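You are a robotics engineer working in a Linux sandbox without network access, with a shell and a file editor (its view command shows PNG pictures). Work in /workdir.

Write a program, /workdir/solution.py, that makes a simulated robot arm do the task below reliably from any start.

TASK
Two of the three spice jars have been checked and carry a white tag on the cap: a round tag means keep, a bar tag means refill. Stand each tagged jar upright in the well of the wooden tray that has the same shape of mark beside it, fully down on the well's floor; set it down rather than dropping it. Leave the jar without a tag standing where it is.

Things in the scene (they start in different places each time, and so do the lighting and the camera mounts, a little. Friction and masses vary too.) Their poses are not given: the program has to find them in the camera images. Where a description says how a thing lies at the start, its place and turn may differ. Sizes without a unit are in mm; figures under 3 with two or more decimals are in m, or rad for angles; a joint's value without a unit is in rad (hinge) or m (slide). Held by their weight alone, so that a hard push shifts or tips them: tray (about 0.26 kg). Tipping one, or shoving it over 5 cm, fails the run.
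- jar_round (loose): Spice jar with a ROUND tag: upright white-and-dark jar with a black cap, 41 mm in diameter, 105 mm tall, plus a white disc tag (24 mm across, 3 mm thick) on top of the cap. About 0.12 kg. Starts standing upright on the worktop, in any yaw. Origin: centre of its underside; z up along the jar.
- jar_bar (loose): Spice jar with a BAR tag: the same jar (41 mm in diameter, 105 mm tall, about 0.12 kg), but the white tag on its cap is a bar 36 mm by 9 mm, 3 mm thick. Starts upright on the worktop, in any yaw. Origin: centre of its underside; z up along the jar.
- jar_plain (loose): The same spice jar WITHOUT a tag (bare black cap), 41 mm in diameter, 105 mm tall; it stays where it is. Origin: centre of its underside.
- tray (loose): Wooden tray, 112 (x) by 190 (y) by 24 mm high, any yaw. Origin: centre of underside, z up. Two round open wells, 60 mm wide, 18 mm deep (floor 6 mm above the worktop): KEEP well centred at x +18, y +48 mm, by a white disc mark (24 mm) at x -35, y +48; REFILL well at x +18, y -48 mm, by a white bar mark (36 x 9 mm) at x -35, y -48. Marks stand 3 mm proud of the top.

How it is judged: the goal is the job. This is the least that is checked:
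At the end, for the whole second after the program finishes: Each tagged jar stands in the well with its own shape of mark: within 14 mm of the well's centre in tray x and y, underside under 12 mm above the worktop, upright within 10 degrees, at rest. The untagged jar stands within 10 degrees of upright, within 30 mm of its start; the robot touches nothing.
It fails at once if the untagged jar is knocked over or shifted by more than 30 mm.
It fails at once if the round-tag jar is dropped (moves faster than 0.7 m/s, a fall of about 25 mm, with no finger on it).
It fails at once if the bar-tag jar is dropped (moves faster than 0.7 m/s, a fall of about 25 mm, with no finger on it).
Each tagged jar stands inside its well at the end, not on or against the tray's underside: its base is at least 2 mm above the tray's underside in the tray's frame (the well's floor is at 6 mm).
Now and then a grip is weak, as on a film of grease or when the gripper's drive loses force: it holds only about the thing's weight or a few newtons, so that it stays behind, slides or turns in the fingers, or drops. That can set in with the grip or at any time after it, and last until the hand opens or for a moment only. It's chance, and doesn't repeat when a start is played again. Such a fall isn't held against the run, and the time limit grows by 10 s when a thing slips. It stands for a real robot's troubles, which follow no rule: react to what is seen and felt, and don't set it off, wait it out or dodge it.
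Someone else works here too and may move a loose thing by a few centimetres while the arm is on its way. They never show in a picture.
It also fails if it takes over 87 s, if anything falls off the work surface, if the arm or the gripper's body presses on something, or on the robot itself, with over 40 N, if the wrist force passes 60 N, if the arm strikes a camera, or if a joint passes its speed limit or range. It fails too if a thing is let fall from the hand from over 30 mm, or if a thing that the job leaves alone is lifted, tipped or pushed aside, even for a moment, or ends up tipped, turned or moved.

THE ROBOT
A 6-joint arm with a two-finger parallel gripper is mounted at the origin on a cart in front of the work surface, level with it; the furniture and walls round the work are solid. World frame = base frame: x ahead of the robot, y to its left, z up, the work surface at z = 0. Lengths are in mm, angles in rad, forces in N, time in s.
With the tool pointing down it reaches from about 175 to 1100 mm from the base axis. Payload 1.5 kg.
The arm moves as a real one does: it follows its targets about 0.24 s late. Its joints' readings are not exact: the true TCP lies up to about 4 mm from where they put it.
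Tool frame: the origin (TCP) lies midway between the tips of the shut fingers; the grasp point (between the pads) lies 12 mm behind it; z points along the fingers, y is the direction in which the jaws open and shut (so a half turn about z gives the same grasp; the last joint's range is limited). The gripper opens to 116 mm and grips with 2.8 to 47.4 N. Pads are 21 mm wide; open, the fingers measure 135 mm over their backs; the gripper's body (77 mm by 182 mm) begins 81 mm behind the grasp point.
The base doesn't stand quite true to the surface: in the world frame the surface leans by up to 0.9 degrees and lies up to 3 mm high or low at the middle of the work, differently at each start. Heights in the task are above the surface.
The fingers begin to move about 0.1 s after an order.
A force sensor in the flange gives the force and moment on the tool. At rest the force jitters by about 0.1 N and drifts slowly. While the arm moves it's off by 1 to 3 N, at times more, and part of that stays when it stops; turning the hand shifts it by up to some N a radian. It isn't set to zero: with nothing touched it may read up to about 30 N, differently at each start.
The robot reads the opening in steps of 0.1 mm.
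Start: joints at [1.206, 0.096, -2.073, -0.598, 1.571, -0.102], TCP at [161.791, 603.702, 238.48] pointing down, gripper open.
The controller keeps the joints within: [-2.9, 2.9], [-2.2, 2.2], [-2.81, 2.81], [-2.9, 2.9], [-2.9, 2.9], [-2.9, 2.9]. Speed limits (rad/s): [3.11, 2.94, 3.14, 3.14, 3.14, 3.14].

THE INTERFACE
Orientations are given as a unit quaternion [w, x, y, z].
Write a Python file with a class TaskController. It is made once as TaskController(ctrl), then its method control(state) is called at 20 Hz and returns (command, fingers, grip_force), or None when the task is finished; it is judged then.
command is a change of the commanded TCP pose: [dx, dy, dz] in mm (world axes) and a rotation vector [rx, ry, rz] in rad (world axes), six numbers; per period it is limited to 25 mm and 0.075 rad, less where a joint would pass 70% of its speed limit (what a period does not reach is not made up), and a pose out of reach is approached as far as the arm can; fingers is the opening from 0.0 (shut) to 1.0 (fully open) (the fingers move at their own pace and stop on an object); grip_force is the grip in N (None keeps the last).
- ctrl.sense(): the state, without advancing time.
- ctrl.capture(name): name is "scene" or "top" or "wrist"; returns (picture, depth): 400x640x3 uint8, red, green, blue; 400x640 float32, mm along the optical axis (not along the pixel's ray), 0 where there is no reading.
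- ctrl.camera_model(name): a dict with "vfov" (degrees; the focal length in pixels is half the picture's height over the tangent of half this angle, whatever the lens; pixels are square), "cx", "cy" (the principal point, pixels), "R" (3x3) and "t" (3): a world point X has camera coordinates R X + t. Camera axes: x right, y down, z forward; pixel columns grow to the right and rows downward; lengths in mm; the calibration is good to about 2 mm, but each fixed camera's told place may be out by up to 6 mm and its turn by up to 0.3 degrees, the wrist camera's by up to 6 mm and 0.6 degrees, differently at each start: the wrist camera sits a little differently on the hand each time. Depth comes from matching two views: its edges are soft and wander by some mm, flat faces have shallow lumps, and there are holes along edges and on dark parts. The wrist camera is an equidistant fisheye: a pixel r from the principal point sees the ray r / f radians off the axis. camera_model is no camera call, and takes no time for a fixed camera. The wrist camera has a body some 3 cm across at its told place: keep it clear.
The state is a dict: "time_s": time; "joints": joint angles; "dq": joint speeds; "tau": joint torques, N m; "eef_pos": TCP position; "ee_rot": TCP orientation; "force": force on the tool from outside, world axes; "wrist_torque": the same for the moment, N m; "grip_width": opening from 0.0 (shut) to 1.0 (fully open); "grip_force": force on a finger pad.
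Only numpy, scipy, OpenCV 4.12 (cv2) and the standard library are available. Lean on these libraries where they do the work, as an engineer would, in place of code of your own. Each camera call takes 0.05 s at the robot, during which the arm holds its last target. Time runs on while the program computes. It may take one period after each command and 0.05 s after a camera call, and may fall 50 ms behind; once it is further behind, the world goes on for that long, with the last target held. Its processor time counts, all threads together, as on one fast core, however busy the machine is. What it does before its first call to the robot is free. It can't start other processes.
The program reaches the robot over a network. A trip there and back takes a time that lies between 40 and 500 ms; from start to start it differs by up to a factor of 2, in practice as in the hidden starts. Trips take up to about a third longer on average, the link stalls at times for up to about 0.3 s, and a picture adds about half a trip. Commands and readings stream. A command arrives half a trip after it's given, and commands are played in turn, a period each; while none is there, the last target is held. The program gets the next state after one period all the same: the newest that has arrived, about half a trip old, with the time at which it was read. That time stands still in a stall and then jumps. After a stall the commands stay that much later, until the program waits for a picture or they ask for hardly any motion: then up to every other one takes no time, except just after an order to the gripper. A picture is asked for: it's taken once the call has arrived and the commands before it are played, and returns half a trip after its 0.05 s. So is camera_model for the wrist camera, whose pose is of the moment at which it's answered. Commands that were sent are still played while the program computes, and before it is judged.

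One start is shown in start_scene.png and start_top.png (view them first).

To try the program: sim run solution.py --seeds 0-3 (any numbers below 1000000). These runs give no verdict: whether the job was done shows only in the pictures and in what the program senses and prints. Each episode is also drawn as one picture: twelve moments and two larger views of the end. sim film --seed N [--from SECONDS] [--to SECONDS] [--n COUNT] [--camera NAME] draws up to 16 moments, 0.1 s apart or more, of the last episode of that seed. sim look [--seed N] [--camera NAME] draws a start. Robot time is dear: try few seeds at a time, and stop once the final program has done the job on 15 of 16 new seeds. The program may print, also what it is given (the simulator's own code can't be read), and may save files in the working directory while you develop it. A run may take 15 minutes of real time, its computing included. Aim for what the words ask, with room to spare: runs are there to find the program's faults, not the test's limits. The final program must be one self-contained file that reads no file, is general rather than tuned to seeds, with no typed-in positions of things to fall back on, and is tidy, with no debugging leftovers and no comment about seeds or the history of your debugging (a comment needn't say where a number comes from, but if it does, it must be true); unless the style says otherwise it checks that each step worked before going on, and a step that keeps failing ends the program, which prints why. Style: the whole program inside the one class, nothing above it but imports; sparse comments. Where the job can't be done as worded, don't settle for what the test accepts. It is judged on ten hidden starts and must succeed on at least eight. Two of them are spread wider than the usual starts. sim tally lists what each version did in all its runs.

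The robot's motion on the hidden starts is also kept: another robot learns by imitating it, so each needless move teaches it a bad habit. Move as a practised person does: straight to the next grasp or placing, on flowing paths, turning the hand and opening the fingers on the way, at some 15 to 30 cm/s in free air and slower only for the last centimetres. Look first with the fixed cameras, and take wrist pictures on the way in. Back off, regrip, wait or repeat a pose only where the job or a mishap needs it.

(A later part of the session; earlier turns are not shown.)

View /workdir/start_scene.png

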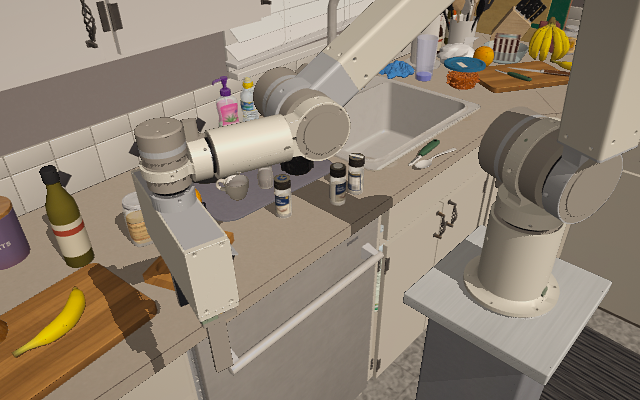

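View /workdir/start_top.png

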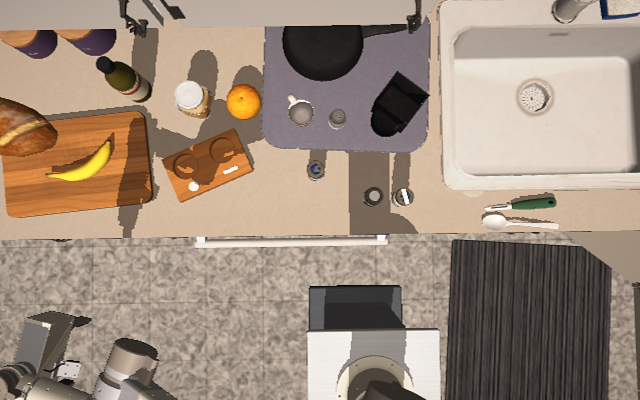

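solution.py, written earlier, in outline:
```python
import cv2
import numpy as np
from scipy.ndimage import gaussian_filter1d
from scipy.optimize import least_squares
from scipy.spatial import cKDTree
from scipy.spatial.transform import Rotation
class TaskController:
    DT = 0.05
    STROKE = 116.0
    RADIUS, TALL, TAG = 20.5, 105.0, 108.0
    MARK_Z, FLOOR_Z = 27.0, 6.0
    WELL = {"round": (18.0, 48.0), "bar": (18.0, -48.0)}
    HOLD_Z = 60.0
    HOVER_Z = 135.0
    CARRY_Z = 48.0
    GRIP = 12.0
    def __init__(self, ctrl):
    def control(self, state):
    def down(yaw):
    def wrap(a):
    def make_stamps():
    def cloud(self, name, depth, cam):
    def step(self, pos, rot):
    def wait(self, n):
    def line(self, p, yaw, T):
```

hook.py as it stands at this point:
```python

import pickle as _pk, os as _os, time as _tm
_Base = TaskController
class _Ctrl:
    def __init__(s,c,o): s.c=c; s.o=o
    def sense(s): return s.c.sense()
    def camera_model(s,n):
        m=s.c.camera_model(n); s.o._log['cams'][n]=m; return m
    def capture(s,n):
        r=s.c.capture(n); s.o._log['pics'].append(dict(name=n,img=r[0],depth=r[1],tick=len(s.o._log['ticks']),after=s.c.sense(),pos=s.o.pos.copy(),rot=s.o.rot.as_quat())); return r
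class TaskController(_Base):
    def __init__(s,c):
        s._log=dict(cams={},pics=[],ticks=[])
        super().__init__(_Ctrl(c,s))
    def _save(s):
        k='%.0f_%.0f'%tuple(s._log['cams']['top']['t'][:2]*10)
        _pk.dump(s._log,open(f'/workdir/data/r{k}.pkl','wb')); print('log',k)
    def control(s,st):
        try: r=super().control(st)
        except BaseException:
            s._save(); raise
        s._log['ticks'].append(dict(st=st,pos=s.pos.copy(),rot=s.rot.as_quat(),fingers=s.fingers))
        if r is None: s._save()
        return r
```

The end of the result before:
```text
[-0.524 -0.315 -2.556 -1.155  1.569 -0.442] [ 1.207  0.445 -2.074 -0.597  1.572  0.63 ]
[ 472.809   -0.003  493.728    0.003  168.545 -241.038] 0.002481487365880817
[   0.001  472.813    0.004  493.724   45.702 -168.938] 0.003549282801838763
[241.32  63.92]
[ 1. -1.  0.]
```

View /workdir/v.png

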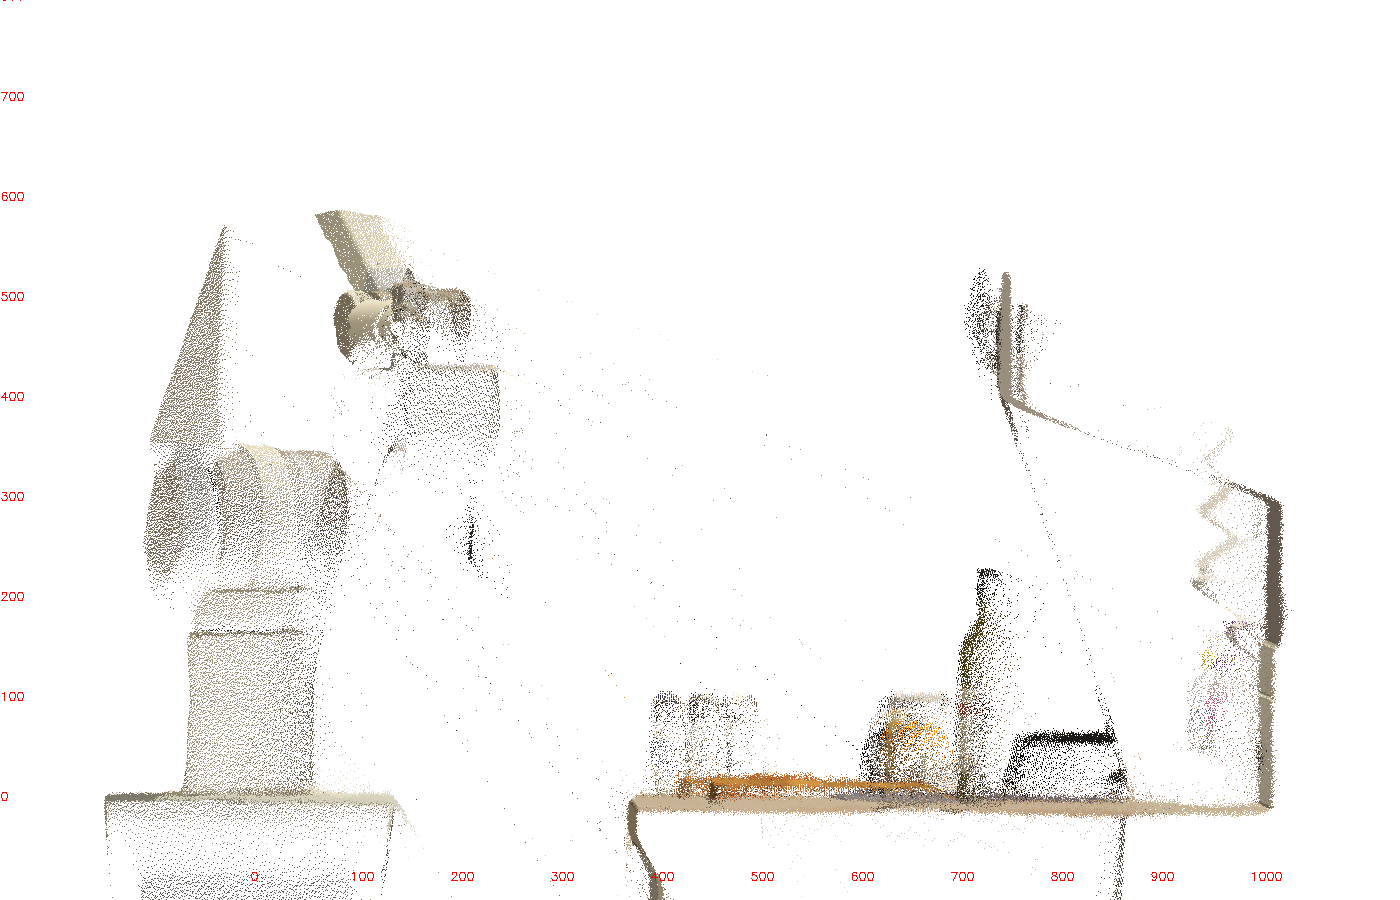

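```bash
cd /workdir; cat > solution.py <<'E'
from collections import deque
from types import SimpleNamespace

import cv2
import numpy as np
from scipy import ndimage
from scipy.optimize import least_squares, linear_sum_assignment
from scipy.spatial import cKDTree
from scipy.spatial.transform import Rotation


class TaskController:
    """Stands the two tagged jars in their wells.

    A hand pose is [x, y, z, yaw, pitch]; the jaw axis always stays level.
    A jar is (centre of its underside, unit axis towards the cap).
    """

    DT = 0.05
    UP = np.array([0.0, 0.0, 1.0])
    KINDS = ("round", "bar", "plain")
    RADIUS, TALL = 20.2, 105.0
    TRAY_Z, MARK_Z, FLOOR_Z = 24.0, 27.0, 6.0
    WELL = {"round": (18.0, 48.0), "bar": (18.0, -48.0)}
    MARK = {"round": (-35.0, 48.0), "bar": (-35.0, -48.0)}
    STROKE, OPENING, GRIP = 116.0, 72.0, 12.0
    PAD_FRONT, PAD_TOP = 10.5, -57.5
    GRASP_AT, PAD_BACK = 72.0, 12.0
    HOVER, CARRY = 140.0, 62.0
    FAST, SLOW, TURN = 260.0, 110.0, 1.0
    TRIES = 5

    class Stuck(Exception):
        pass

    def __init__(self, ctrl):
        cv2.setNumThreads(1)
        self.ctrl = ctrl
        self.opening = self.STROKE
        self.cams, self.rays, self.jars = {}, {}, {}
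        self.tray = None
        self.stamps = self.make_stamps()
        self.job = self.run()

    def control(self, state):
        self.state = state
        try:
            return next(self.job), self.opening / self.STROKE, self.GRIP
        except self.Stuck as why:
            print("Stopped:", why)
        except StopIteration:
            print("Both tagged jars stand in their wells.")
        return None

    # The job

    def run(self):
        pos, rot = self.hand(self.state)
        self.pose = np.r_[pos, np.arctan2(rot[1, 0], rot[0, 0]), 0.0]
        self.home = self.pose.copy()
        self.sent = deque([self.pose] * 10, maxlen=10)
        self.survey()
        self.calibrate()
        tries = dict.fromkeys(self.WELL, 0)
        todo = list(self.WELL)
        while todo:
            kind = min(todo, key=lambda k: (-tries[k], np.linalg.norm(self.jars[k][0] - self.well(k))))
            tries[kind] += 1
            if tries[kind] > self.TRIES:
                raise self.Stuck(f"the {kind} jar is not in its well after {self.TRIES} tries")
            held = yield from self.pick(kind)
            if held and (yield from self.place(kind, held)):
                todo.remove(kind)
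            if not todo:
                todo = yield from self.inspect(kind)

    def pick(self, kind):
        """Returns the lifted jar in the tool frame, or None."""
        self.opening = self.OPENING
        goal = self.plan_grasp(kind)
        for _ in range(5):
            before = self.jars[kind]
            hover = np.r_[goal[:2], max(self.HOVER, goal[2] + 80), goal[3:]]
            yield from self.travel(hover)
            if not self.find(kind, self.look("wrist")):
                yield from self.search(kind)
                goal = self.plan_grasp(kind)
                continue
            goal = self.plan_grasp(kind)
            lying = self.jars[kind][1][2] < 0.5
            rolling = lying and np.linalg.norm(self.jars[kind][0] - before[0]) > 8
            if np.linalg.norm(goal[:2] - hover[:2]) < 60 and not rolling:
                break
        else:
            raise self.Stuck(f"no steady sight of the {kind} jar")

        aside = np.linalg.norm(goal[:2] - hover[:2]) > 10 or np.abs(goal[3:] - hover[3:]).max() > 0.15
        above = self.at(goal, hover[2] - (5 if aside else 25))
        rest = self.state["force"]
        bumped = lambda: np.linalg.norm(self.state["force"] - rest) > 10
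        way = [(above, self.SLOW), (self.at(goal, goal[2] + 20), 150), (goal, 80)]
        if not (yield from self.glide(way, bumped)):
            print(f"The fingers met something on the way to the {kind} jar.")
            yield from self.glide([(self.at(self.pose, hover[2]), self.SLOW)])
            return None

        self.opening = 0.0
        for _ in range(40):
            yield self.step(self.pose)
            if self.firm() or self.width() < 30:
                break
        if not self.firm():
            print(f"No firm grip on the {kind} jar.")
            yield from self.release()
            return None

        rot = self.turn(goal)
        base, axis = self.jars[kind]
        meant = (base - goal[:3]) @ rot, axis @ rot
        yield from self.glide([(self.at(goal, goal[2] + self.CARRY - 10), 150)], soft=0.08)
        held = self.in_hand(self.look("wrist"), meant)
        if held is None or self.slipped(held, meant):
            print(f"The {kind} jar slipped on lifting.")
            if held is not None:
                yield from self.put_back(kind, held, base[2])
            else:
                yield from self.release()
            return None
        return held

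    def place(self, kind, held):
        for _ in range(5):
            hover = self.plan_place(kind, held)
            firm = self.firm()
            alarm = (lambda: not self.firm()) if firm else (lambda: not self.gripping())
            arrived = yield from self.travel(hover, kind, held, alarm)
            view = self.look("wrist")
            before, held = held, self.in_hand(view, held)
            if held is None:
                print(f"The {kind} jar fell from the hand.")
                self.jars[kind] = self.carried(before, self.pose, 0.0)
                yield from self.search(kind)
                return False
            base = view.pos + view.rot @ held[0]
            if not arrived:
                if self.slipped(held, before) and self.free_spot(kind, base):
                    print(f"The {kind} jar is slipping; setting it down.")
                    yield from self.put_back(kind, held, view.level(base))
                    return False
                continue
            if not view.tray_seen:
                self.look("top")
                continue
            well = self.well(kind)
            goal = self.standing_pose(held, well, self.pose[3])
            gap = base[2] - well[2] - (self.MARK_Z - self.FLOOR_Z)
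            if np.linalg.norm(goal[:2] - self.pose[:2]) > 60 or gap < 3:
                continue
            if (yield from self.set_down(goal, min(gap, 12.0) + self.MARK_Z - self.FLOOR_Z)):
                self.jars[kind] = well, self.UP
                yield from self.release()
                return True
            print(f"The {kind} jar met the rim of its well.")
            yield from self.glide([(self.at(self.pose, hover[2]), self.SLOW)])
        raise self.Stuck(f"could not get the {kind} jar into its well")

    def inspect(self, last):
        """Returns the jars that do not stand in their wells."""
        yield from self.glide([(self.at(self.pose, max(self.pose[2], self.HOVER) + 15), self.SLOW)])
        view = self.look("wrist")
        wrong = []
        for kind in self.WELL:
            hidden = kind != last and not self.gone(kind, view)
            if kind not in view.seen and not hidden and not self.find(kind, view):
                yield from self.search(kind)
            base, axis = self.jars[kind]
            off = base - self.well(kind)
            if np.hypot(*off[:2]) > 14 or off[2] > 9 or axis[2] < np.cos(np.radians(9)):
                print(f"The {kind} jar does not stand in its well.")
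                wrong.append(kind)
        return wrong

    def set_down(self, goal, clear):
        """Lowers the jar until it bears on something; False if that comes too early."""
        rest = self.state["force"][2]
        push = lambda: self.state["force"][2] - rest
        above = lambda: self.state["eef_pos"][2] - goal[2]
        way = [(self.at(goal, goal[2] + clear), self.SLOW), (self.at(goal, goal[2] + 6), 80),
               (self.at(goal, goal[2] - 2), 30)]
        yield from self.glide(way, lambda: push() > 7, brake=False)
        for tick in range(50):
            if push() > (2.5 if above() < 2.5 else 7) or above() < -4:
                break
            yield self.step(self.at(self.pose, self.pose[2] - 0.25 * (tick > 10)))
        yield self.step(self.at(self.pose, self.state["eef_pos"][2]))
        return above() < 10

    def put_back(self, kind, held, level):
        """Sets the jar down where it is, for a fresh grip."""
        base, axis = self.carried(held, self.pose)
        lowest = base[2] - self.RADIUS * np.hypot(*axis[:2]) + self.TALL * min(axis[2], 0)
        drop = lowest - (level if axis[2] > 0.9 else 0.0)
        if self.gripping() and drop > 5:
            yield from self.set_down(self.at(self.pose, self.pose[2] - drop), max(drop - 10, 7))
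        self.jars[kind] = self.carried(held, self.pose)
        yield from self.release()

    def release(self):
        self.opening = self.OPENING
        for _ in range(30):
            yield self.step(self.pose)
            if self.width() > 43:
                return
        raise self.Stuck("the fingers do not open")

    def search(self, kind):
        """Looks for a lost jar from above the place, then with the arm out of the way."""
        self.opening = self.OPENING
        high = np.r_[self.pose[:2], max(self.pose[2], 200.0), self.pose[3], 0.0]
        yield from self.glide([(self.at(self.pose, high[2] - 20), 150), (high, self.SLOW)])
        if self.find(kind, self.look("wrist")) or self.find(kind, self.look("top")):
            return
        yield from self.travel(np.r_[self.home[:3], np.clip(self.pose[3], -1.0, 2.5), 0.0])
        if not self.find(kind, self.look("top")):
            raise self.Stuck(f"the {kind} jar is nowhere to be seen")

    def width(self):
        return self.state["grip_width"] * self.STROKE

    def gripping(self):
        return abs(self.width() - 2 * self.RADIUS) < 3.5

    def firm(self):
        return self.gripping() and self.state["grip_force"] > 0.7 * self.GRIP

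    def slipped(self, held, before):
        slide = (before[0] - held[0]) @ before[1]
        return slide > 12 or held[1] @ before[1] < np.cos(0.25) or not self.firm()

    # Motion

    @staticmethod
    def hand(state):
        return np.array(state["eef_pos"]), Rotation.from_quat(np.roll(state["ee_rot"], -1)).as_matrix()

    @staticmethod
    def turn(pose):
        return Rotation.from_euler("xyz", [np.pi, pose[4], pose[3]]).as_matrix()

    @staticmethod
    def at(pose, z):
        return np.r_[pose[:2], z, pose[3:]]

    def step(self, pose):
        spin = Rotation.from_matrix(self.turn(pose) @ self.turn(self.pose).T).as_rotvec()
        command = np.r_[pose[:3] - self.pose[:3], spin]
        self.pose = pose
        self.sent.append(pose)
        return command

    def glide(self, way, alarm=None, soft=0.11, brake=True):
        """Flows through (pose, speed) waypoints; False if the alarm stopped it."""
        poses = np.array([self.pose] + [pose for pose, _ in way])
        legs = np.diff(poses, axis=0)
        spans = np.maximum(np.linalg.norm(legs[:, :3], axis=1) / [speed for _, speed in way],
                           np.linalg.norm(legs[:, 3:], axis=1) / self.TURN)
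        times = np.r_[0, np.cumsum(spans + 1e-6)]
        ticks = np.arange(-2 * soft, times[-1] + 2.5 * soft + self.DT / 2, self.DT)
        path = np.column_stack([np.interp(ticks, times, column) for column in poses.T])
        path = ndimage.gaussian_filter1d(path, soft / self.DT, axis=0, mode="nearest", truncate=2.5)
        path[-1] = poses[-1]
        for pose in path:
            if alarm and alarm():
                stride = self.sent[-1] - self.sent[-2]
                for share in (0.8, 0.6, 0.4, 0.2, 0.1, 0, 0) if brake else ():
                    yield self.step(self.pose + share * stride)
                return False
            yield self.step(pose)
        return True

    def travel(self, goal, kind=None, held=None, alarm=None):
        """Rises clear, then takes the cheapest way round or over what is in between."""
        start = self.pose
        chord = goal[:2] - start[:2]
        length = np.linalg.norm(chord)
        if length < 25:
            corner = self.at(start if goal[2] > start[2] else goal, max(start[2], goal[2]))
            return (yield from self.glide([(corner, 150), (goal, self.SLOW)], alarm))
        hang, reach = (goal[2] - self.carried(held, goal)[0][2], 48.0) if held else (0.0, 65.0)
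        reach += 55 * max(abs(np.sin(start[4])), abs(np.sin(goal[4])))
        things = self.obstacles(kind)
        things = things[(things[:, 2] < 330) & (things[:, 2] + hang + 22 > goal[2])]
        ends = np.linalg.norm(things[:, None, :2] - [start[:2], goal[:2]], axis=2).min(1)
        reach = np.clip(ends - 3, 30.0, reach) if held else reach
        s = np.linspace(0, 1, 21)
        side = np.array([-chord[1], chord[0]]) / length
        best = None
        for bow in (0, 20, -20, 40, -40, 60, -60, 85, -85) if held else (0,):
            for skew in (1.0, 0.6, 1.7) if bow else (1.0,):
                u = s ** skew
                xy = start[:2] + np.outer(u, chord) + np.outer(bow * np.sin(np.pi * s), side)
                near = cKDTree(xy).query(things[:, :2])[0] < reach
                z = max(goal[2], things[near, 2].max(initial=-np.inf) + hang + 22)
                brink = np.maximum(55 - self.void.query(xy)[0], 0).mean() if held else 0
                run = np.r_[0, np.cumsum(np.linalg.norm(np.diff(xy, axis=0), axis=1))]
                cost = run[-1] + 2.5 * z + 6 * brink
                if best is None or cost < best[0]:
                    best = cost, xy, z, run
        _, xy, z, run = best
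        share = run / run[-1]
        turned = np.clip(run / max(run[-1] - 35, 1), 0, 1)
        heights = z + max(start[2] - z, 0) * (1 - share)
        poses = np.column_stack([xy, heights, start[3:] + np.outer(turned, goal[3:] - start[3:])])
        way = [(poses[0], 170)]
        for pose, done in zip(poses[1:], run[1:]):
            way.append((pose, min(self.FAST, 170 + 2 * done, self.SLOW + 2.2 * (run[-1] - done))))
        return (yield from self.glide(way + [(goal, 150)], alarm))

    # Planning

    def well(self, kind):
        return self.on_tray(self.tray, self.WELL[kind], self.FLOOR_Z)

    @staticmethod
    def on_tray(tray, xy, z):
        c, s = np.cos(tray[3]), np.sin(tray[3])
        x, y = np.transpose(xy)
        return tray[:3] + np.transpose([c * x - s * y, s * x + c * y, z + 0 * x])

    def over_tray(self, points, margin):
        c, s = np.cos(self.tray[3]), np.sin(self.tray[3])
        local = (points[..., :2] - self.tray[:2]) @ [[c, -s], [s, c]]
        return (np.abs(local) < np.array([56, 95]) + margin).all(-1)

    def carried(self, held, pose, z=None):
        rot = self.turn(pose)
        base = pose[:3] + rot @ held[0]
        return (base, rot @ held[1]) if z is None else (np.r_[base[:2], z], self.UP)

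    def standing_pose(self, held, spot, yaw):
        pitch = np.arctan2(-held[1][0], -held[1][2])
        pose = np.r_[0, 0, 0, yaw, pitch if abs(pitch) > 0.06 else 0.0]
        pose[:3] = spot - self.turn(pose) @ held[0]
        return pose

    def obstacles(self, but=None):
        angle, along = np.meshgrid(np.arange(12) * np.pi / 6, np.linspace(0, self.TALL + 3, 6))
        x, y = np.meshgrid(np.linspace(-56, 56, 9), np.linspace(-95, 95, 14))
        parts = [self.clutter, self.on_tray(self.tray, np.c_[x.ravel(), y.ravel()], self.MARK_Z)]
        shell = np.c_[self.RADIUS * np.cos(angle).ravel(), self.RADIUS * np.sin(angle).ravel(), along.ravel()]
        for kind, (base, axis) in self.jars.items():
            if kind != but:
                parts.append(base + Rotation.align_vectors(axis, self.UP)[0].apply(shell))
        return np.vstack(parts)

    def free_spot(self, kind, spot):
        near = np.linalg.norm(self.obstacles(kind)[:, :2] - spot[:2], axis=1).min()
        return near > 38 and self.void.query(spot[:2])[0] > 35

    def hand_gap(self, points, pose, opening):
        """Distances from world points to the fingers, the gripper's body and the camera."""
        q = (points - pose[:3]) @ self.turn(pose)
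        camera = np.linalg.norm(q - self.eye, axis=1) - 25
        q[:, :2] = np.abs(q[:, :2])
        box = lambda mid, half: np.linalg.norm(np.maximum(np.abs(q - mid) - half, 0), axis=1)
        fingers = box([0, opening / 2 + 5, -46], [10.5, 5, 46])
        return np.minimum.reduce([fingers, box([0, 0, -150], [38.5, 91, 57]), camera])

    def arm_cost(self, pose, things):
        """Penalty for nearing a joint limit, the robot's own base or things beside the wrist."""
        rot = self.turn(pose)
        wrist = pose[:3] - 241.3 * rot[:, 2]
        swing = np.arctan2(wrist[1], wrist[0]) - np.arcsin(63.9 / max(np.hypot(*wrist[:2]), 64))
        out = np.array([np.cos(swing), np.sin(swing), 0])
        link = np.cross(rot[:, 2], np.cross(self.UP, out))
        skew = np.linalg.norm(link)
        link /= skew
        knuckle = wrist - 168.9 * link
        r, z = knuckle @ out, knuckle[2] - 287.0
        span = np.clip(np.hypot(r, z), 30, 960)
        forearm = np.arctan2(r, z) + np.arccos((span ** 2 + 493.7 ** 2 - 472.8 ** 2) / (2 * span * 493.7))
        fourth = np.arctan2(link @ out, link[2]) - forearm
        sixth = np.arctan2(link @ rot[:, 1], link @ rot[:, 0])
        joints = np.array([wrist, knuckle, (wrist + knuckle) / 2, wrist - 50 * rot[:, 2]])
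        room = np.linalg.norm(things[:, None] - joints, axis=2).min(initial=1e3)
        over = [abs(fourth) - 2.6, abs(sixth) - 2.6, abs(pose[3] - swing) - 2.65, 0.45 - skew,
                (185 - r) / 100, (120 - knuckle[2]) / 100, (95 - room) / 100]
        return 60 * np.maximum(over, 0).sum()

    def pose_costs(self, kind, poses):
        things = self.obstacles(kind)
        away = np.linalg.norm(things[:, :2] - poses[0][:2], axis=1)
        tilted = max(abs(pose[4]) for pose in poses) > 0.2
        tall = things[(away < 420) & (things[:, 2] > (60 if tilted else 200))][::3]
        things = things[(away < (280 if tilted else 150)) & (things[:, 2] > min(p[2] for p in poses) - 30)]
        gaps = np.array([self.hand_gap(things, pose, self.OPENING).min(initial=1e3) for pose in poses])
        crowding = np.maximum(24 - gaps, 0) ** 2 / 40 + 3 * np.maximum(6 - gaps, 0)
        return crowding + [self.arm_cost(pose, tall) for pose in poses]

    def yaws(self):
        yaws = self.pose[3] + 0.15 * np.arange(-45, 46)
        return yaws[(yaws > -3.0) & (yaws < 3.5)]

    def place_options(self, kind, held):
        """Poses over the well, and their costs, which favour a clear sight of the marks."""
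        poses = np.array([self.standing_pose(held, self.well(kind), yaw) for yaw in self.yaws()])
        costs = self.pose_costs(kind, poses)
        poses[:, 2] += self.CARRY - self.FLOOR_Z
        marks = self.on_tray(self.tray, list(self.MARK.values()), self.MARK_Z)
        others = [jar for k, jar in self.jars.items() if k != kind]
        share = np.linspace(0, 0.62, 12)[:, None, None]
        for i, pose in enumerate(poses):
            rot = self.turn(pose)
            sight = pose[:3] + rot @ self.eye - marks
            rays = (marks + share * sight).reshape(-1, 3)
            gaps = [self.jar_gap(rays, jar) for jar in others + [self.carried(held, pose)]]
            gaps = np.min(gaps + [self.hand_gap(rays, pose, 2 * self.RADIUS)], axis=0)
            blocked = np.clip((22 - gaps.reshape(-1, 2).min(0)) / 10, 0, 1)
            ray = -sight @ rot @ self.mount.T
            rise = np.arctan2(ray[:, 1], ray[:, 2])
            blocked = np.maximum(blocked, (rise < -0.5) | (rise > 0.32))
            costs[i] += 1.5 * blocked.sum() + 6 * blocked.min()
        return poses, costs

    def plan_place(self, kind, held):
        poses, costs = self.place_options(kind, held)
        return poses[np.argmin(costs + np.abs(poses[:, 3] - self.pose[3]))]

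    def plan_grasp(self, kind):
        base, axis = self.jars[kind]
        lean = np.arccos(np.clip(axis[2], -1, 1))
        if lean < 0.15:
            options = [(yaw, 0.0) for yaw in self.yaws()]
            grasp = base + self.GRASP_AT * axis
        else:
            # The hand leans towards the cap, and takes up the rest of the turn at the well.
            heading = np.arctan2(axis[1], axis[0])
            tilts = np.arange(max(lean - 1.1, 0), min(lean, 0.9) + 0.01, 0.1)
            options = [(heading + k * np.pi, tilt * (-1) ** k) for k in range(-2, 3) for tilt in tilts]
            grasp = base + (self.GRASP_AT - 8) * axis + 3 * np.sin(lean) * self.UP
        poses = np.array([np.r_[grasp, option] for option in options])
        for pose in poses:
            pose[:3] += self.PAD_BACK * self.turn(pose)[:, 2]
        costs = self.pose_costs(kind, poses) + 0.7 * np.abs(poses[:, 3:] - self.pose[3:]).sum(1)
        if lean < 0.15:
            held = np.array([0, 0, self.GRASP_AT - self.PAD_BACK]), -self.UP
            places, later = self.place_options(kind, held)
            costs += (later + np.abs(poses[:, 3, None] - places[:, 3])).min(1)
        else:
            costs += 3 * (lean - np.abs(poses[:, 4]))
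        return poses[np.argmin(costs)]

    # Seeing

    def shoot(self, name):
        """Takes a picture; returns it and its points in the camera frame."""
        image, depth = self.ctrl.capture(name)
        self.state = self.ctrl.sense()
        if name not in self.cams:
            cam = self.cams[name] = self.ctrl.camera_model(name)
            cam["f"] = depth.shape[0] / 2 / np.tan(np.radians(cam["vfov"]) / 2)
            v, u = np.indices(depth.shape)
            u, v = (u - cam["cx"]) / cam["f"], (v - cam["cy"]) / cam["f"]
            r = np.hypot(u, v) + 1e-9
            k = np.tan(r) / r if name == "wrist" else 1.0
            self.rays[name] = np.float32(np.dstack([u * k, v * k, np.ones_like(u)]))
        return image, self.rays[name] * np.where(depth > 0, depth, np.nan)[..., None]

    def calibrate(self):
        """Corrects the wrist camera's place on the hand by where it sees the open fingers."""
        _, points = self.shoot("wrist")
        pos, rot = self.hand(self.state)
        cam = self.cams["wrist"]
        self.mount = cam["R"] @ rot
        self.eye = (-cam["R"].T @ cam["t"] - pos) @ rot
        q = points[points[..., 2] < 220] @ self.mount + self.eye
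        q = q[(np.abs(q[:, 0]) < 22) & (np.abs(np.abs(q[:, 1]) - 62) < 16) & (q[:, 2] > -75)]
        pads = q[(q[:, 2] > -46) & (q[:, 2] < -14)]
        if min((pads[:, 1] > 0).sum(), (pads[:, 1] < 0).sum()) < 100:
            raise self.Stuck("the wrist camera does not see the fingers")
        front = self.mode(pads[:, 0], 1.0)
        faces = [self.mode(pads[(pads[:, 1] * s > 0) & (pads[:, 0] < front - 2), 1], 1.0) for s in (1, -1)]
        behind = np.abs(q[:, 1] - np.mean(faces)) - (faces[0] - faces[1]) / 2
        ledge = q[(np.abs(behind - 1.5) < 0.6) & (q[:, 0] < front - 2) & (q[:, 2] < -46), 2]
        top = self.mode(ledge, 1.5) if len(ledge) > 10 else self.PAD_TOP
        self.eye -= np.clip([front - self.PAD_FRONT, np.mean(faces), top - self.PAD_TOP], -8, 8)

    @staticmethod
    def mode(values, spread):
        values = np.sort(values)
        counts = np.searchsorted(values, values + 2 * spread) - np.arange(len(values))
        first = counts.argmax()
        return np.median(values[first:first + counts[first]])

    def view(self, name):
        image, points = self.shoot(name)
        pos, rot = self.hand(self.state)
        if name == "wrist":
            # The reading is a little younger than the picture.
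            sent = np.array(self.sent)[:, :3]
            pos -= (3 * sent[-1] - sent[:3].sum(0)) / len(sent)
            axes, eye = self.mount @ rot.T, pos + rot @ self.eye
        else:
            axes = self.cams[name]["R"]
            eye = -axes.T @ self.cams[name]["t"]
        self.sent.extend([self.pose] * 7)
        points = points @ np.float32(axes) + np.float32(eye)
        plane = self.surface(points[::5, ::5].reshape(-1, 3), 30 if name == "top" else 14)
        level = lambda p: p[..., 0] * plane[0] + p[..., 1] * plane[1] + plane[2]
        height = points[..., 2] - level(points)
        if name == "top":
            # Its depth is biased: slide the points along their rays until the surface is at z = 0.
            points = eye + (points - eye) * (eye[2] / (eye[2] - level(points)))[..., None]
            height, level = points[..., 2], lambda p: 0 * p[..., 0]
        return SimpleNamespace(name=name, image=image, points=points, height=height, level=level,
                               axes=axes, eye=eye, pos=pos, rot=rot, seen=set(), tray_seen=False)

    def surface(self, points, doubt):
        points = points[(np.abs(points[:, 2]) < doubt) & (np.hypot(*points[:, :2].T) > 250)]
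        if len(points) < 100:
            return np.zeros(3)
        rows = np.c_[points[:, :2], np.ones(len(points))]
        plane = np.array([0, 0, self.mode(points[:, 2], 3.0)])
        for band in np.array([0.45, 0.3, 0.2, 0.15, 0.12]) * doubt:
            near = np.abs(points[:, 2] - rows @ plane) < band
            plane = np.linalg.lstsq(rows[near], points[near, 2], rcond=None)[0]
        return plane

    def pixels(self, view, points):
        cam = self.cams[view.name]
        q = (points - view.eye) @ view.axes.T
        r = np.hypot(q[..., 0], q[..., 1]) + 1e-9
        k = cam["f"] * (np.arctan2(r, q[..., 2]) / r if view.name == "wrist" else 1 / q[..., 2])
        return np.float32(q[..., 0] * k + cam["cx"]), np.float32(q[..., 1] * k + cam["cy"])

    def heights_at(self, view, points):
        u, v = self.pixels(view, points)
        return ndimage.map_coordinates(view.height, [v, u], order=0, cval=np.nan)

    def survey(self):
        for _ in range(3):
            view = self.view("top")
            self.tray = self.find_tray(view)
            caps = self.find_caps(view)
            if self.tray is not None and len(caps) >= 3:
                rows, kinds = linear_sum_assignment([scores for _, scores in caps], maximize=True)
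                if all(np.argmax(caps[i][1]) == k for i, k in zip(rows, kinds)):
                    self.jars = {self.KINDS[k]: caps[i][0] for i, k in zip(rows, kinds)}
                    break
        else:
            raise self.Stuck("the top camera does not show the tray and the three jars")
        points, height = view.points[::4, ::4], view.height[::4, ::4]
        steep = ndimage.morphological_gradient(np.nan_to_num(view.height, nan=-1e3), 3)[::4, ::4] > 45
        flat = view.eye + (points - view.eye) * (view.eye[2] / (view.eye[2] - height))[..., None]
        self.void = cKDTree(flat[(height < -30) & ~steep][:, :2])
        tops = points[(height > 14) & ~steep & (points[..., 0] > 300)]
        keep = ~self.over_tray(tops, 12) | (tops[:, 2] > 45)
        for base, _ in self.jars.values():
            keep &= np.linalg.norm(tops[:, :2] - base[:2], axis=1) > 38
        tops = tops[keep]
        solid = np.vstack([tops] + [tops[(tops[:, 2] > d + 14) & (tops[:, 2] < 330)] - d * self.UP
                                    for d in range(25, 300, 25)])
        self.clutter = solid[np.unique(np.round(solid / 12), axis=0, return_index=True)[1]]

    def look(self, name):
        """Takes a picture and updates the tray and the standing jars that it shows."""
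        view = self.view(name)
        tray = self.find_tray(view)
        if tray is not None:
            self.tray, view.tray_seen = tray, True
        caps = self.find_caps(view)
        if caps:
            away = np.array([[np.linalg.norm(jar[0][:2] - self.jars[k][0][:2]) for k in self.KINDS]
                             for jar, _ in caps])
            scores = np.array([scores for _, scores in caps])
            for i, k in zip(*linear_sum_assignment(np.minimum(away, 100) / 100 - scores)):
                if away[i, k] < 20 or scores[i].argmax() == k:
                    self.jars[self.KINDS[k]] = caps[i][0]
                    view.seen.add(self.KINDS[k])
        return view

    def gone(self, kind, view):
        base, axis = self.jars[kind]
        cap = base + self.TALL * axis + np.array([[0, 0, 0], [8, 0, 0], [-8, 0, 0], [0, 8, 0], [0, -8, 0]])
        return (self.heights_at(view, cap) < cap[:, 2] - 30).all()

    def find_tray(self, view):
        """Returns [x, y, z, yaw] from the white marks, which are islands in the wood's colour."""
        image = np.float32(view.image)
        paleness = (image[..., 2] + 1) / (image[..., 0] + 1)
        bare = np.abs(view.height[::4, ::4]) < 3
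        if not bare.any():
            return None
        pale = np.uint8(paleness > 0.72 * np.median(paleness[::4, ::4][bare]))
        _, labels, stats, _ = cv2.connectedComponentsWithStats(pale, connectivity=4)
        marks = []
        for i in np.flatnonzero((stats[:, 4] > 30) & (stats[:, 4] < 4000)):
            x, y, w, h, _ = stats[i]
            box = np.s_[y:y + h, x:x + w]
            inside = labels[box] == i
            if (np.abs(view.height[box][inside] - self.MARK_Z) < 10).mean() < 0.6:
                continue
            rays = self.rays[view.name][box][inside] @ view.axes
            z = view.level(np.nanmedian(view.points[box][inside], axis=0)) + self.MARK_Z - 0.5
            xy = view.eye[:2] + rays[:, :2] * (z - view.eye[2]) / rays[:, 2:]
            narrow, wide = np.sqrt(np.abs(np.linalg.eigvalsh(np.cov(xy.T))))
            if 5 < narrow and wide < 7.8:
                marks.append(("round", xy.mean(0)))
            elif 1.8 < narrow < 4.2 and 9 < wide < 12.5:
                marks.append(("bar", xy.mean(0)))

        def posed(kind, xy, yaw):
            origin = xy - self.on_tray(np.array([0, 0, 0, yaw]), self.MARK[kind], 0)[:2]
            return np.r_[origin, view.level(origin), yaw]

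        trays = []
        for disc in (xy for kind, xy in marks if kind == "round"):
            for bar in (xy for kind, xy in marks if kind == "bar"):
                if abs(np.linalg.norm(disc - bar) - 96) < 5:
                    yaw = np.arctan2(*(disc - bar)[::-1]) - np.pi / 2
                    trays.append((posed("round", disc, yaw) + posed("bar", bar, yaw)) / 2)
        if not trays and self.tray is not None:
            trays = [posed(kind, xy, self.tray[3] + turn) for kind, xy in marks
                     if np.linalg.norm(xy - self.tray[:2]) < 150 for turn in np.arange(-0.6, 0.6, 0.02)]
        if not trays:
            return None
        grid = np.mgrid[-66:67:6, -105:106:6].reshape(2, -1).T
        relief = np.where((np.abs(grid) < [56, 95]).all(1), self.TRAY_Z, 0.0)
        for centre in self.WELL.values():
            relief[np.linalg.norm(grid - centre, axis=1) < 30] = self.FLOOR_Z
        seen = self.heights_at(view, np.array([self.on_tray(t, grid, self.TRAY_Z) for t in trays]))
        with np.errstate(invalid="ignore"):
            match = np.where(seen < 36, 1 - 2 * ((seen > 21) != (relief > 21)), 0).mean(1)
        return trays[match.argmax()] if match.max() > 0.15 else None

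    def find_caps(self, view):
        """Returns each standing jar with its scores as round, bar and plain."""
        mask = np.uint8((view.height > 92) & (view.height < 138))
        kernel = np.ones((3, 3) if view.name == "top" else (7, 7), np.uint8)
        mask = cv2.morphologyEx(cv2.morphologyEx(mask, cv2.MORPH_CLOSE, kernel[:3, :3]), cv2.MORPH_OPEN, kernel)
        count, labels, stats, _ = cv2.connectedComponentsWithStats(mask)
        caps = []
        for i in range(1, count):
            x, y, w, h, area = stats[i]
            if not 100 < area < 20000:
                continue
            q = view.points[y:y + h, x:x + w][labels[y:y + h, x:x + w] == i]
            q = q[np.isfinite(q[:, 2])]
            top = self.mode(q[:, 2], 3.0)
            q = q[np.abs(q[:, 2] - top) < 7]
            if len(q) < 60:
                continue
            narrow, wide = np.sqrt(np.abs(np.linalg.eigvalsh(np.cov(q[:, :2].T))))
            if narrow < 7 or wide > 12.5:
                continue
            jar = np.r_[q[:, :2].mean(0), top - self.TALL], self.UP
            if view.name == "wrist":
                near = view.points[max(y - 70, 0):y + h + 70:2, max(x - 70, 0):x + w + 70:2].reshape(-1, 3)
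                jar = self.fit_jar(near[near[:, 2] > jar[0][2] + 28], jar)
            if jar:
                caps.append((jar, self.read_tag(view, jar)))
        return caps

    @staticmethod
    def make_stamps():
        y, x = np.mgrid[-17:18, -17:18]
        inner = np.hypot(x, y) < 17.5
        stamps = [12.5 - np.hypot(x, y)]
        stamps += [5 - np.abs(y * np.cos(a) - x * np.sin(a)) for a in np.arange(18) * np.pi / 18]
        stamps = np.array([inner * (s - s[inner].mean()) for s in np.clip(stamps, 0, 1)], np.float32)
        return stamps / np.linalg.norm(stamps, axis=(1, 2), keepdims=True), np.float32(inner)

    def read_tag(self, view, jar):
        stamps, inner = self.stamps
        x, y = np.mgrid[-22:23, -22:23]
        grid = jar[0] + (self.TALL + 2) * jar[1] + np.dstack([x, y, 0 * x])
        patch = cv2.remap(view.image, *self.pixels(view, grid), cv2.INTER_LINEAR, borderMode=cv2.BORDER_REPLICATE)
        patch = np.log(np.float32(patch).mean(2) + 8)
        slide = lambda picture, stamp: cv2.matchTemplate(picture, stamp, cv2.TM_CCORR)
        scatter = slide(patch ** 2, inner) - slide(patch, inner) ** 2 / inner.sum()
        scores = [(slide(patch, stamp) / np.sqrt(np.abs(scatter) + 10)).max() for stamp in stamps]
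        return np.array([scores[0], max(scores[1:]), 0.45])

    def jar_gap(self, points, jar):
        q = points - jar[0]
        along = q @ jar[1]
        side = np.sqrt(np.abs((q * q).sum(-1) - along ** 2)) - self.RADIUS
        end = np.abs(along - self.TALL / 2) - self.TALL / 2
        return np.minimum(np.maximum(side, end), 0) + np.hypot(np.maximum(side, 0), np.maximum(end, 0))

    def fit_jar(self, points, jar):
        """Fits the cylinder to the points near a guess; None if too few of them lie on it."""
        points = points[np.abs(self.jar_gap(points, jar)) < 9]
        if len(points) < 80:
            return None
        points = points[::len(points) // 500 + 1]
        across = np.linalg.svd(jar[1][None])[2][1:]

        def moved(p):
            axis = jar[1] + p[3:] @ across / 70
            axis /= np.linalg.norm(axis)
            return jar[0] + p[:3] + self.TALL * (jar[1] - axis), axis

        errors = lambda p: np.r_[self.jar_gap(points, moved(p)), 0.1 * p]
        fit = least_squares(errors, np.zeros(5), loss="cauchy", f_scale=1.2, max_nfev=12, ftol=1e-3)
        return moved(fit.x) if (np.abs(fit.fun) < 3.5).mean() > 0.65 else None

    def in_hand(self, view, meant):
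        """Finds the jar between the fingers, in the tool frame, allowing for a slide and a turn."""
        if not self.gripping():
            return None
        q = (view.points[::2, ::2][view.height[::2, ::2] > 7] - view.pos) @ view.rot
        q = q[(np.abs(q[:, 1]) < 16) & (q[:, 2] > -75) & (np.linalg.norm(q, axis=1) < 110)]
        pivot = -self.PAD_BACK * self.UP
        spins = Rotation.from_rotvec(np.outer(np.arange(-1.2, 1.21, 0.15), [0, 1, 0])).as_matrix()
        guesses = [(pivot + spin @ (meant[0] - slide * meant[1] - pivot), spin @ meant[1])
                   for slide in range(0, 50, 7) for spin in spins]
        few = q[::len(q) // 250 + 1]
        support = [np.maximum(5 - np.abs(self.jar_gap(few, guess)), 0).sum() for guess in guesses]
        return self.fit_jar(q, guesses[np.argmax(support)])

    def find(self, kind, view):
        """True if the view shows the jar, standing or fallen."""
        if kind in view.seen:
            return True
        stride = 2 if view.name == "wrist" else 1
        height = view.height[::stride, ::stride]
        raised = (height > 22) & (height < 120)
        points, shade = view.points[::stride, ::stride][raised], view.image[::stride, ::stride][raised].mean(1)
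        new = (height[raised] > self.MARK_Z + 6) | ~self.over_tray(points, 10)
        new &= np.linalg.norm(points - self.jars[kind][0], axis=1) < 400
        new &= cKDTree(self.clutter).query(points, distance_upper_bound=20)[0] > 20
        for other, jar in self.jars.items():
            if other != kind:
                new &= self.jar_gap(points, jar) > 12
        mask = np.zeros(height.shape, np.uint8)
        mask[raised] = new
        kernel = np.ones((3, 3), np.uint8)
        mask = cv2.morphologyEx(cv2.morphologyEx(mask, cv2.MORPH_CLOSE, kernel), cv2.MORPH_OPEN, kernel)
        labels = cv2.connectedComponents(mask)[1][raised]
        sizes = np.bincount(labels, minlength=1)
        for label in 1 + np.argsort(-sizes[1:])[:4]:
            q, grey = points[labels == label], shade[labels == label]
            if len(q) < 150:
                break
            axis = np.linalg.eigh(np.cov(q.T))[1][:, 2]
            jar = self.fit_jar(q, (q.mean(0) - 14 * self.UP - self.TALL / 2 * axis, axis))
            jar = jar and self.fit_jar(q, jar)
            if not jar:
                continue
            base, axis = jar
            on = np.abs(self.jar_gap(q, jar)) < 4
            along, grey = (q[on] - base) @ axis, grey[on]
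            low, high = np.percentile(along, [1, 99])
            if high - low < 80 or on.mean() < 0.6:
                continue
            middle = base + (low + high) / 2 * axis
            darker = np.median(grey[along > high - 18]) < np.median(grey[along < low + 18])
            if not (axis[2] > 0 if abs(axis[2]) > 0.7 else darker):
                axis = -axis
            self.jars[kind] = middle - self.TALL / 2 * axis, axis
            return True
        return False
E
cat > hook.py <<'E'

import pickle as _pk, os as _os, time as _tm
np.set_printoptions(precision=2,suppress=True,linewidth=200)
_Base = TaskController
class _Ctrl:
    def __init__(s,c,o): s.c=c; s.o=o
    def sense(s): return s.c.sense()
    def camera_model(s,n):
        m=s.c.camera_model(n); s.o._log['cams'][n]=m; return m
    def capture(s,n):
        r=s.c.capture(n); s.o._log['pics'].append(dict(name=n,img=r[0],depth=r[1],tick=len(s.o._log['ticks']),after=s.c.sense(),pose=s.o.pose.copy(),sent=list(s.o.sent))); return r
class TaskController(_Base):
    def __init__(s,c):
        s._log=dict(cams={},pics=[],ticks=[],notes=[])
        super().__init__(_Ctrl(c,s))
    def _n(s,*a): s._log['notes'].append('%.2f '%s.state['time_s']+' '.join(map(str,a)))
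    def _save(s):
        k='%.0f_%.0f'%tuple(s._log['cams']['top']['t'][:2]*10)
        _pk.dump(s._log,open(f'/workdir/data/r{k}.pkl','wb')); print('log',k)
        open(f'/workdir/data/r{k}.txt','w').write('\n'.join(s._log['notes'])+'\n')
    def calibrate(s):
        super().calibrate(); s._n('eye',s.eye,'tray',s.tray,{k:j[0] for k,j in s.jars.items()})
    def look(s,n):
        old=dict(s.jars);t=s.tray
        v=super().look(n); s._n('look',len(s._log['pics'])-1,n,s.pose,'tray',(s.tray-t) if v.tray_seen else None,{k:(s.jars[k][0]-old[k][0],round(np.degrees(np.arccos(s.jars[k][1][2])),1)) for k in v.seen}); return v
    def find(s,k,v):
        r=super().find(k,v)
        if k not in v.seen: s._n('find',k,r,s.jars[k])
        return r
    def in_hand(s,v,m):
        r=super().in_hand(v,m); s._n('held',r,'w %.1f f %.1f'%(s.width(),s.state['grip_force'])); return r
    def set_down(s,g,c):
        f=s.state['force'][2]
        r=yield from super().set_down(g,c); s._n('down',r,s.state['eef_pos']-g[:3],'%.1f N'%(s.state['force'][2]-f)); return r
    def inspect(s,l):
        r=yield from super().inspect(l); print('final',{k:s.jars[k][0]-s.well(k) for k in s.WELL}); return r
    def control(s,st):
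        try: r=super().control(st)
        except BaseException:
            s._save(); raise
        s._log['ticks'].append(dict(st=st,pose=s.pose.copy(),fingers=s.opening))
        if r is None: s._save()
        return r
E
cat > offline.py <<'E'
import pickle,sys,time,numpy as np
from collections import deque
from solution import TaskController as T
np.set_printoptions(precision=2,suppress=True,linewidth=200)
class C:
    def __init__(s,L): s.L=L;s.i=0
    def capture(s,n): s.p=s.L['pics'][s.i];return s.p['img'],s.p['depth']
    def sense(s): return s.p['after']
    def camera_model(s,n): return dict(s.L['cams'][n])
def load(name):
    L=pickle.load(open(f'data/r{name}.pkl','rb'));c=C(L);t=T(c);t.state=L['ticks'][0]['st']
    t.pose=np.r_[t.state['eef_pos'],1.309,0];t.sent=deque([t.pose]*10,maxlen=10)
    t.survey();c.i=1;t.calibrate();return L,c,t
def goto(L,c,t,i):
    c.i=i;p=L['pics'][i]
    if 'sent' in p: t.sent.extend(p['sent']);t.pose=p['pose']
if __name__=='__main__':
  for name in sys.argv[1:]:
    t0=time.process_time();L,c,t=load(name);print(t.eye,t.tray,t.jars,len(t.clutter),time.process_time()-t0)
    t0=time.process_time();print(t.plan_grasp('round'),time.process_time()-t0)
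    for i in [0]+list(range(2,len(L['pics']))):
        goto(L,c,t,i);t0=time.process_time();v=t.look(L['pics'][i]['name']);dt=time.process_time()-t0
        print(i,'%.3f'%dt,v.tray_seen and t.tray,v.seen,t.in_hand(v,(np.array([0,0,60.]),-t.UP)))
        for j,s in t.find_caps(v):print('    ',j,s)
E
export OMP_NUM_THREADS=1 OPENBLAS_NUM_THREADS=1; python3 offline.py 1302_4846 1225_4490
```

```text
Traceback (most recent call last):
  File "/workdir/offline.py", line 19, in <module>
    t0=time.process_time();L,c,t=load(name);print(t.eye,t.tray,t.jars,len(t.clutter),time.process_time()-t0)
                                 ~~~~^^^^^^
  File "/workdir/offline.py", line 13, in load
    t.survey();c.i=1;t.calibrate();return L,c,t
    ~~~~~~~~^^
  File "/workdir/solution.py", line 551, in survey
    raise self.Stuck("the top camera does not show the tray and the three jars")
solution.TaskController.Stuck: the top camera does not show the tray and the three jars
```

```bash
cd /workdir; export OMP_NUM_THREADS=1 OPENBLAS_NUM_THREADS=1; python3 - <<'E'
from offline import *
for name in ('1302_4846','1225_4490'):
    L=pickle.load(open(f'data/r{name}.pkl','rb'));c=C(L);t=T(c);t.state=L['ticks'][0]['st']
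    t.pose=np.r_[t.state['eef_pos'],1.309,0];t.sent=deque([t.pose]*10,maxlen=10)
    v=t.view('top');print(t.find_tray(v),t.find_caps(v),v.height[150:220:10,280:420:15])
E
```

```text
[477.23 396.2    0.    -3.04] [((array([537.75, 107.35,  -0.48]), array([0., 0., 1.])), array([0.36, 0.24, 0.45])), ((array([448.46, -84.83,  -1.34]), array([0., 0., 1.])), array([0.44, 0.89, 0.45]))] [[ -0.05  -2.27   3.73   2.63  -0.3    3.03   3.38   9.47   6.16   0.76]
 [ -2.73  -2.6   -5.29  -2.06  -5.65  -1.26   1.87  -0.34   0.91   3.17]
 [ -1.5   -1.64   3.09    nan  94.54  -1.92   1.57  -1.61  -1.19   2.9 ]
 [  6.54  -3.65  -2.79   8.64  44.96   2.77  -7.3   -2.51  -0.95  -2.42]
 [  1.52  -9.05  -0.11   0.72  -1.58   1.07   3.41   2.07  -2.1   -0.48]
 [  4.67  -1.41  -0.16  99.1   -2.17   0.27  -3.75   4.2   -2.37  -4.48]
 [ -1.6    0.71  -1.03 108.03  -3.65  -4.58  -0.25   2.98  -4.76 106.05]]
[502.51 340.12   0.    -3.47] [((array([488.82, -57.11,   0.37]), array([0., 0., 1.])), array([0.93, 0.35, 0.45])), ((array([451.84,  23.64,   0.88]), array([0., 0., 1.])), array([0.45, 0.9 , 0.45])), ((array([417.48, -76.49,  -0.59]), array([0., 0., 1.])), array([0.18, 0.14, 0.45]))] [[ -7.04  -0.44  -0.45   1.86   2.27  -5.53  -2.13   0.03  -5.25  -3.93]
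 [ -1.59   2.25   5.43  -7.27  -1.96   2.35   2.06   3.04  -4.16  -3.18]
 [ -2.24   2.13   0.4    0.96   6.48  -3.41   0.71   8.22    nan  -3.53]
 [  0.73  -3.86  -1.14  -5.2    2.33  -2.78  -1.83   1.62 108.21  -2.58]
 [ -2.85   2.26  -3.53   0.22   2.18  -1.18    nan  -5.14  54.47  -4.71]
 [  3.38  -3.17  -1.03   0.17   2.25  73.02  99.89   0.81  -1.06  -5.73]
 [  3.9   -1.27   2.85  -1.02  -3.63  -1.06  -1.07  -0.18  71.28 111.65]]
```

```bash
cd /workdir; export OMP_NUM_THREADS=1 OPENBLAS_NUM_THREADS=1; python3 - <<'E'
s=open('solution.py').read()
s=s.replace("""        return image, self.rays[name] * np""","""        if name == "top":
            depth = cv2.medianBlur(depth, 3)
        return image, self.rays[name] * np""")
s=s.replace("(seen > 21) != (relief > 21)","(seen > 18) != (relief > 18)")
s=s.replace("top = self.mode(q[:, 2], 3.0)\n            q = q[np.abs(q[:, 2] - top) < 7]","top = self.mode(q[:, 2], 4.0)\n            q = q[np.abs(q[:, 2] - top) < 9]")
s=s.replace("if narrow < 7 or wide > 12.5:","if narrow < 6 or wide > 13.5:")
s=s.replace("max(scores[1:]), 0.45]","max(scores[1:]), 0.55]")
open('solution.py','w').write(s)
E
python3 offline.py 1302_4846 1225_4490
```

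```text
[  74.77    5.97 -177.59] [477.23 396.2    0.    -3.04] {'plain': (array([537.52, 107.56,  -0.21]), array([0., 0., 1.])), 'round': (array([460.61, 129.54,   0.95]), array([0., 0., 1.])), 'bar': (array([448.21, -86.25,  -1.21]), array([0., 0., 1.]))} 2807 0.31114855399999997
[460.61 129.54  60.95   0.56   0.  ] 0.036816725000000106
0 0.159 [477.23 396.2    0.    -3.04] {'round', 'bar', 'plain'} None
     (array([537.52, 107.56,  -0.21]), array([0., 0., 1.])) [0.36 0.23 0.55]
     (array([460.61, 129.54,   0.95]), array([0., 0., 1.])) [0.93 0.35 0.55]
     (array([448.21, -86.25,  -1.21]), array([0., 0., 1.])) [0.39 0.89 0.55]
2 0.156 [465.78 393.61  -7.12  -3.04] {'round', 'bar', 'plain'} None
     (array([528.3 , 107.54, -10.33]), array([ 0.  , -0.02,  1.  ])) [-0.18  0.1   0.55]
     (array([450.72, 126.63,  -8.4 ]), array([-0.  , -0.02,  1.  ])) [0.93 0.35 0.55]
     (array([440.92, -83.86, -11.22]), array([-0.01, -0.03,  1.  ])) [0.35 0.89 0.55]
3 0.168 [471.11 394.02   7.9   -3.04] {'round', 'bar', 'plain'} None
     (array([533.51, 107.73,   4.37]), array([-0.01, -0.01,  1.  ])) [-0.19  0.1   0.55]
     (array([456.41, 127.42,   5.26]), array([-0.01, -0.02,  1.  ])) [0.95 0.33 0.55]
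     (array([445.82, -82.45,   2.11]), array([-0.  , -0.04,  1.  ])) [0.35 0.89 0.55]
4 0.157 [471.25 397.18  17.85  -3.04] {'round', 'bar', 'plain'} (array([-3.84, -0.63, 55.18]), array([-0.  ,  0.01, -1.  ]))
     (array([533.82, 107.26,  17.43]), array([ 0.01, -0.01,  1.  ])) [-0.18  0.09  0.55]
     (array([451.3 , 125.66,  43.97]), array([0., 0., 1.])) [0.94 0.36 0.55]
     (array([446.87, -83.16,  14.9 ]), array([-0.01, -0.03,  1.  ])) [0.38 0.89 0.55]
5 0.065 [471.52 393.74   6.87  -3.04] {'plain'} (array([-3.48, -0.83, 55.23]), array([-0.01,  0.01, -1.  ]))
     (array([534.26, 109.11,   3.03]), array([ 0.  , -0.03,  1.  ])) [-0.06  0.1   0.55]
6 0.133 [466.08 396.69  -5.34  -3.04] {'bar', 'plain'} None
     (array([528.29, 109.13,  -8.99]), array([ 0.02, -0.  ,  1.  ])) [0.11 0.18 0.55]
     (array([441.47, -81.31, -10.48]), array([-0.01, -0.02,  1.  ])) [0.3  0.89 0.55]
7 0.117 [467.14 390.8    8.07  -2.96] {'bar', 'plain'} None
     (array([533.91, 107.4 ,   5.1 ]), array([-0.,  0.,  1.])) [0.12 0.17 0.55]
     (array([446.27, -83.61,   3.25]), array([-0.02, -0.01,  1.  ])) [0.3  0.9  0.55]
8 0.109 False {'bar', 'plain'} (array([ 0.47, -1.28, 83.1 ]), array([-0.01,  0.01, -1.  ]))
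     (array([534.13, 107.16,  18.53]), array([ 0.01, -0.  ,  1.  ])) [0.06 0.14 0.55]
     (array([444.9 , -82.2 ,  16.56]), array([-0.01, -0.01,  1.  ])) [0.45 0.9  0.55]
9 0.066 [471.65 394.27   5.97  -3.03] {'round'} None
     (array([461.88, 350.93,  12.22]), array([ 0.  , -0.04,  1.  ])) [0.92 0.34 0.55]
10 0.114 [472.59 394.84   7.98  -3.03] {'round', 'plain'} None
     (array([535.57, 111.12,   3.46]), array([ 0.  , -0.06,  1.  ])) [-0.18  0.12  0.55]
     (array([463.15, 351.27,  14.28]), array([-0.01, -0.03,  1.  ])) [0.94 0.36 0.55]
[  73.73   11.78 -178.15] [502.51 340.12   0.    -3.47] {'round': (array([489.25, -57.85,  -0.66]), array([0., 0., 1.])), 'bar': (array([451.42,  24.25,  -0.32]), array([0., 0., 1.])), 'plain': (array([416.82, -77.35,  -0.29]), array([0., 0., 1.]))} 2284 0.5928193309999998
[489.25 -57.85  59.34   1.01   0.  ] 0.07361826500000035
0 0.183 [502.51 340.12   0.    -3.47] {'round', 'bar', 'plain'} None
     (array([489.25, -57.85,  -0.66]), array([0., 0., 1.])) [0.93 0.35 0.55]
     (array([451.42,  24.25,  -0.32]), array([0., 0., 1.])) [0.46 0.9  0.55]
     (array([416.82, -77.35,  -0.29]), array([0., 0., 1.])) [0.13 0.15 0.55]
2 0.193 [501.11 329.39 -10.67  -3.47] {'round', 'bar', 'plain'} None
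     (array([484.95, -67.28, -10.23]), array([0.02, 0.  , 1.  ])) [0.94 0.35 0.55]
     (array([448.1 ,  16.11,  -9.92]), array([0.01, 0.  , 1.  ])) [0.48 0.78 0.55]
     (array([415.12, -85.35,  -9.5 ]), array([0.02, 0.  , 1.  ])) [0.22 0.19 0.55]
3 0.159 [505.51 330.35   1.49  -3.47] {'round', 'bar', 'plain'} None
     (array([490.93, -67.08,   2.83]), array([ 0., -0.,  1.])) [0.93 0.34 0.55]
     (array([453.12,  16.39,   2.95]), array([ 0., -0.,  1.])) [0.47 0.79 0.55]
     (array([419.62, -85.52,   2.9 ]), array([0.01, 0.  , 1.  ])) [0.23 0.19 0.55]
4 0.157 [505.33 330.52  12.7   -3.47] {'round', 'bar', 'plain'} (array([ 1.05, -0.65, 58.17]), array([ 0.01,  0.01, -1.  ]))
     (array([491.1 , -66.49,  14.4 ]), array([-0.01, -0.01,  1.  ])) [0.93 0.34 0.55]
     (array([447.43,  23.93,  39.46]), array([ 0.02, -0.  ,  1.  ])) [0.34 0.81 0.55]
     (array([419.88, -85.02,  14.38]), array([0.01, 0.  , 1.  ])) [0.27 0.19 0.55]
5 0.017 [506.66 332.71   2.07  -3.47] set() (array([ 1.  , -0.74, 58.14]), array([ 0.01,  0.01, -1.  ]))
6 0.110 [501.18 329.03  -9.64  -3.47] {'round', 'plain'} None
     (array([486.26, -65.88,  -9.41]), array([ 0.01, -0.  ,  1.  ])) [0.84 0.45 0.55]
     (array([416.21, -85.51,  -8.65]), array([-0.  ,  0.01,  1.  ])) [0.32 0.38 0.55]
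7 0.114 [505.74 328.95   1.88  -3.47] {'round', 'plain'} None
     (array([490.84, -66.91,   3.  ]), array([ 0., -0.,  1.])) [0.85 0.45 0.55]
     (array([420.46, -85.62,   3.09]), array([-0.,  0.,  1.])) [0.27 0.37 0.55]
8 0.096 [505.29 330.96  13.4   -3.45] {'round'} (array([ 3.02, -0.03, 57.81]), array([ 0.,  0., -1.]))
     (array([487.18, -58.12,  41.53]), array([ 0.01, -0.01,  1.  ])) [0.78 0.37 0.55]
9 0.090 False {'plain'} (array([ 2.86,  0.53, 57.85]), array([ 0.01, -0.01, -1.  ]))
     (array([419.49, -86.43,   2.53]), array([0.01, 0.02, 1.  ])) [0.09 0.14 0.55]
10 0.077 [502.7  327.49   2.16  -3.41] {'round'} None
     (array([ 456.73, -188.86,    4.52]), array([-0.,  0.,  1.])) [0.9  0.36 0.55]
```

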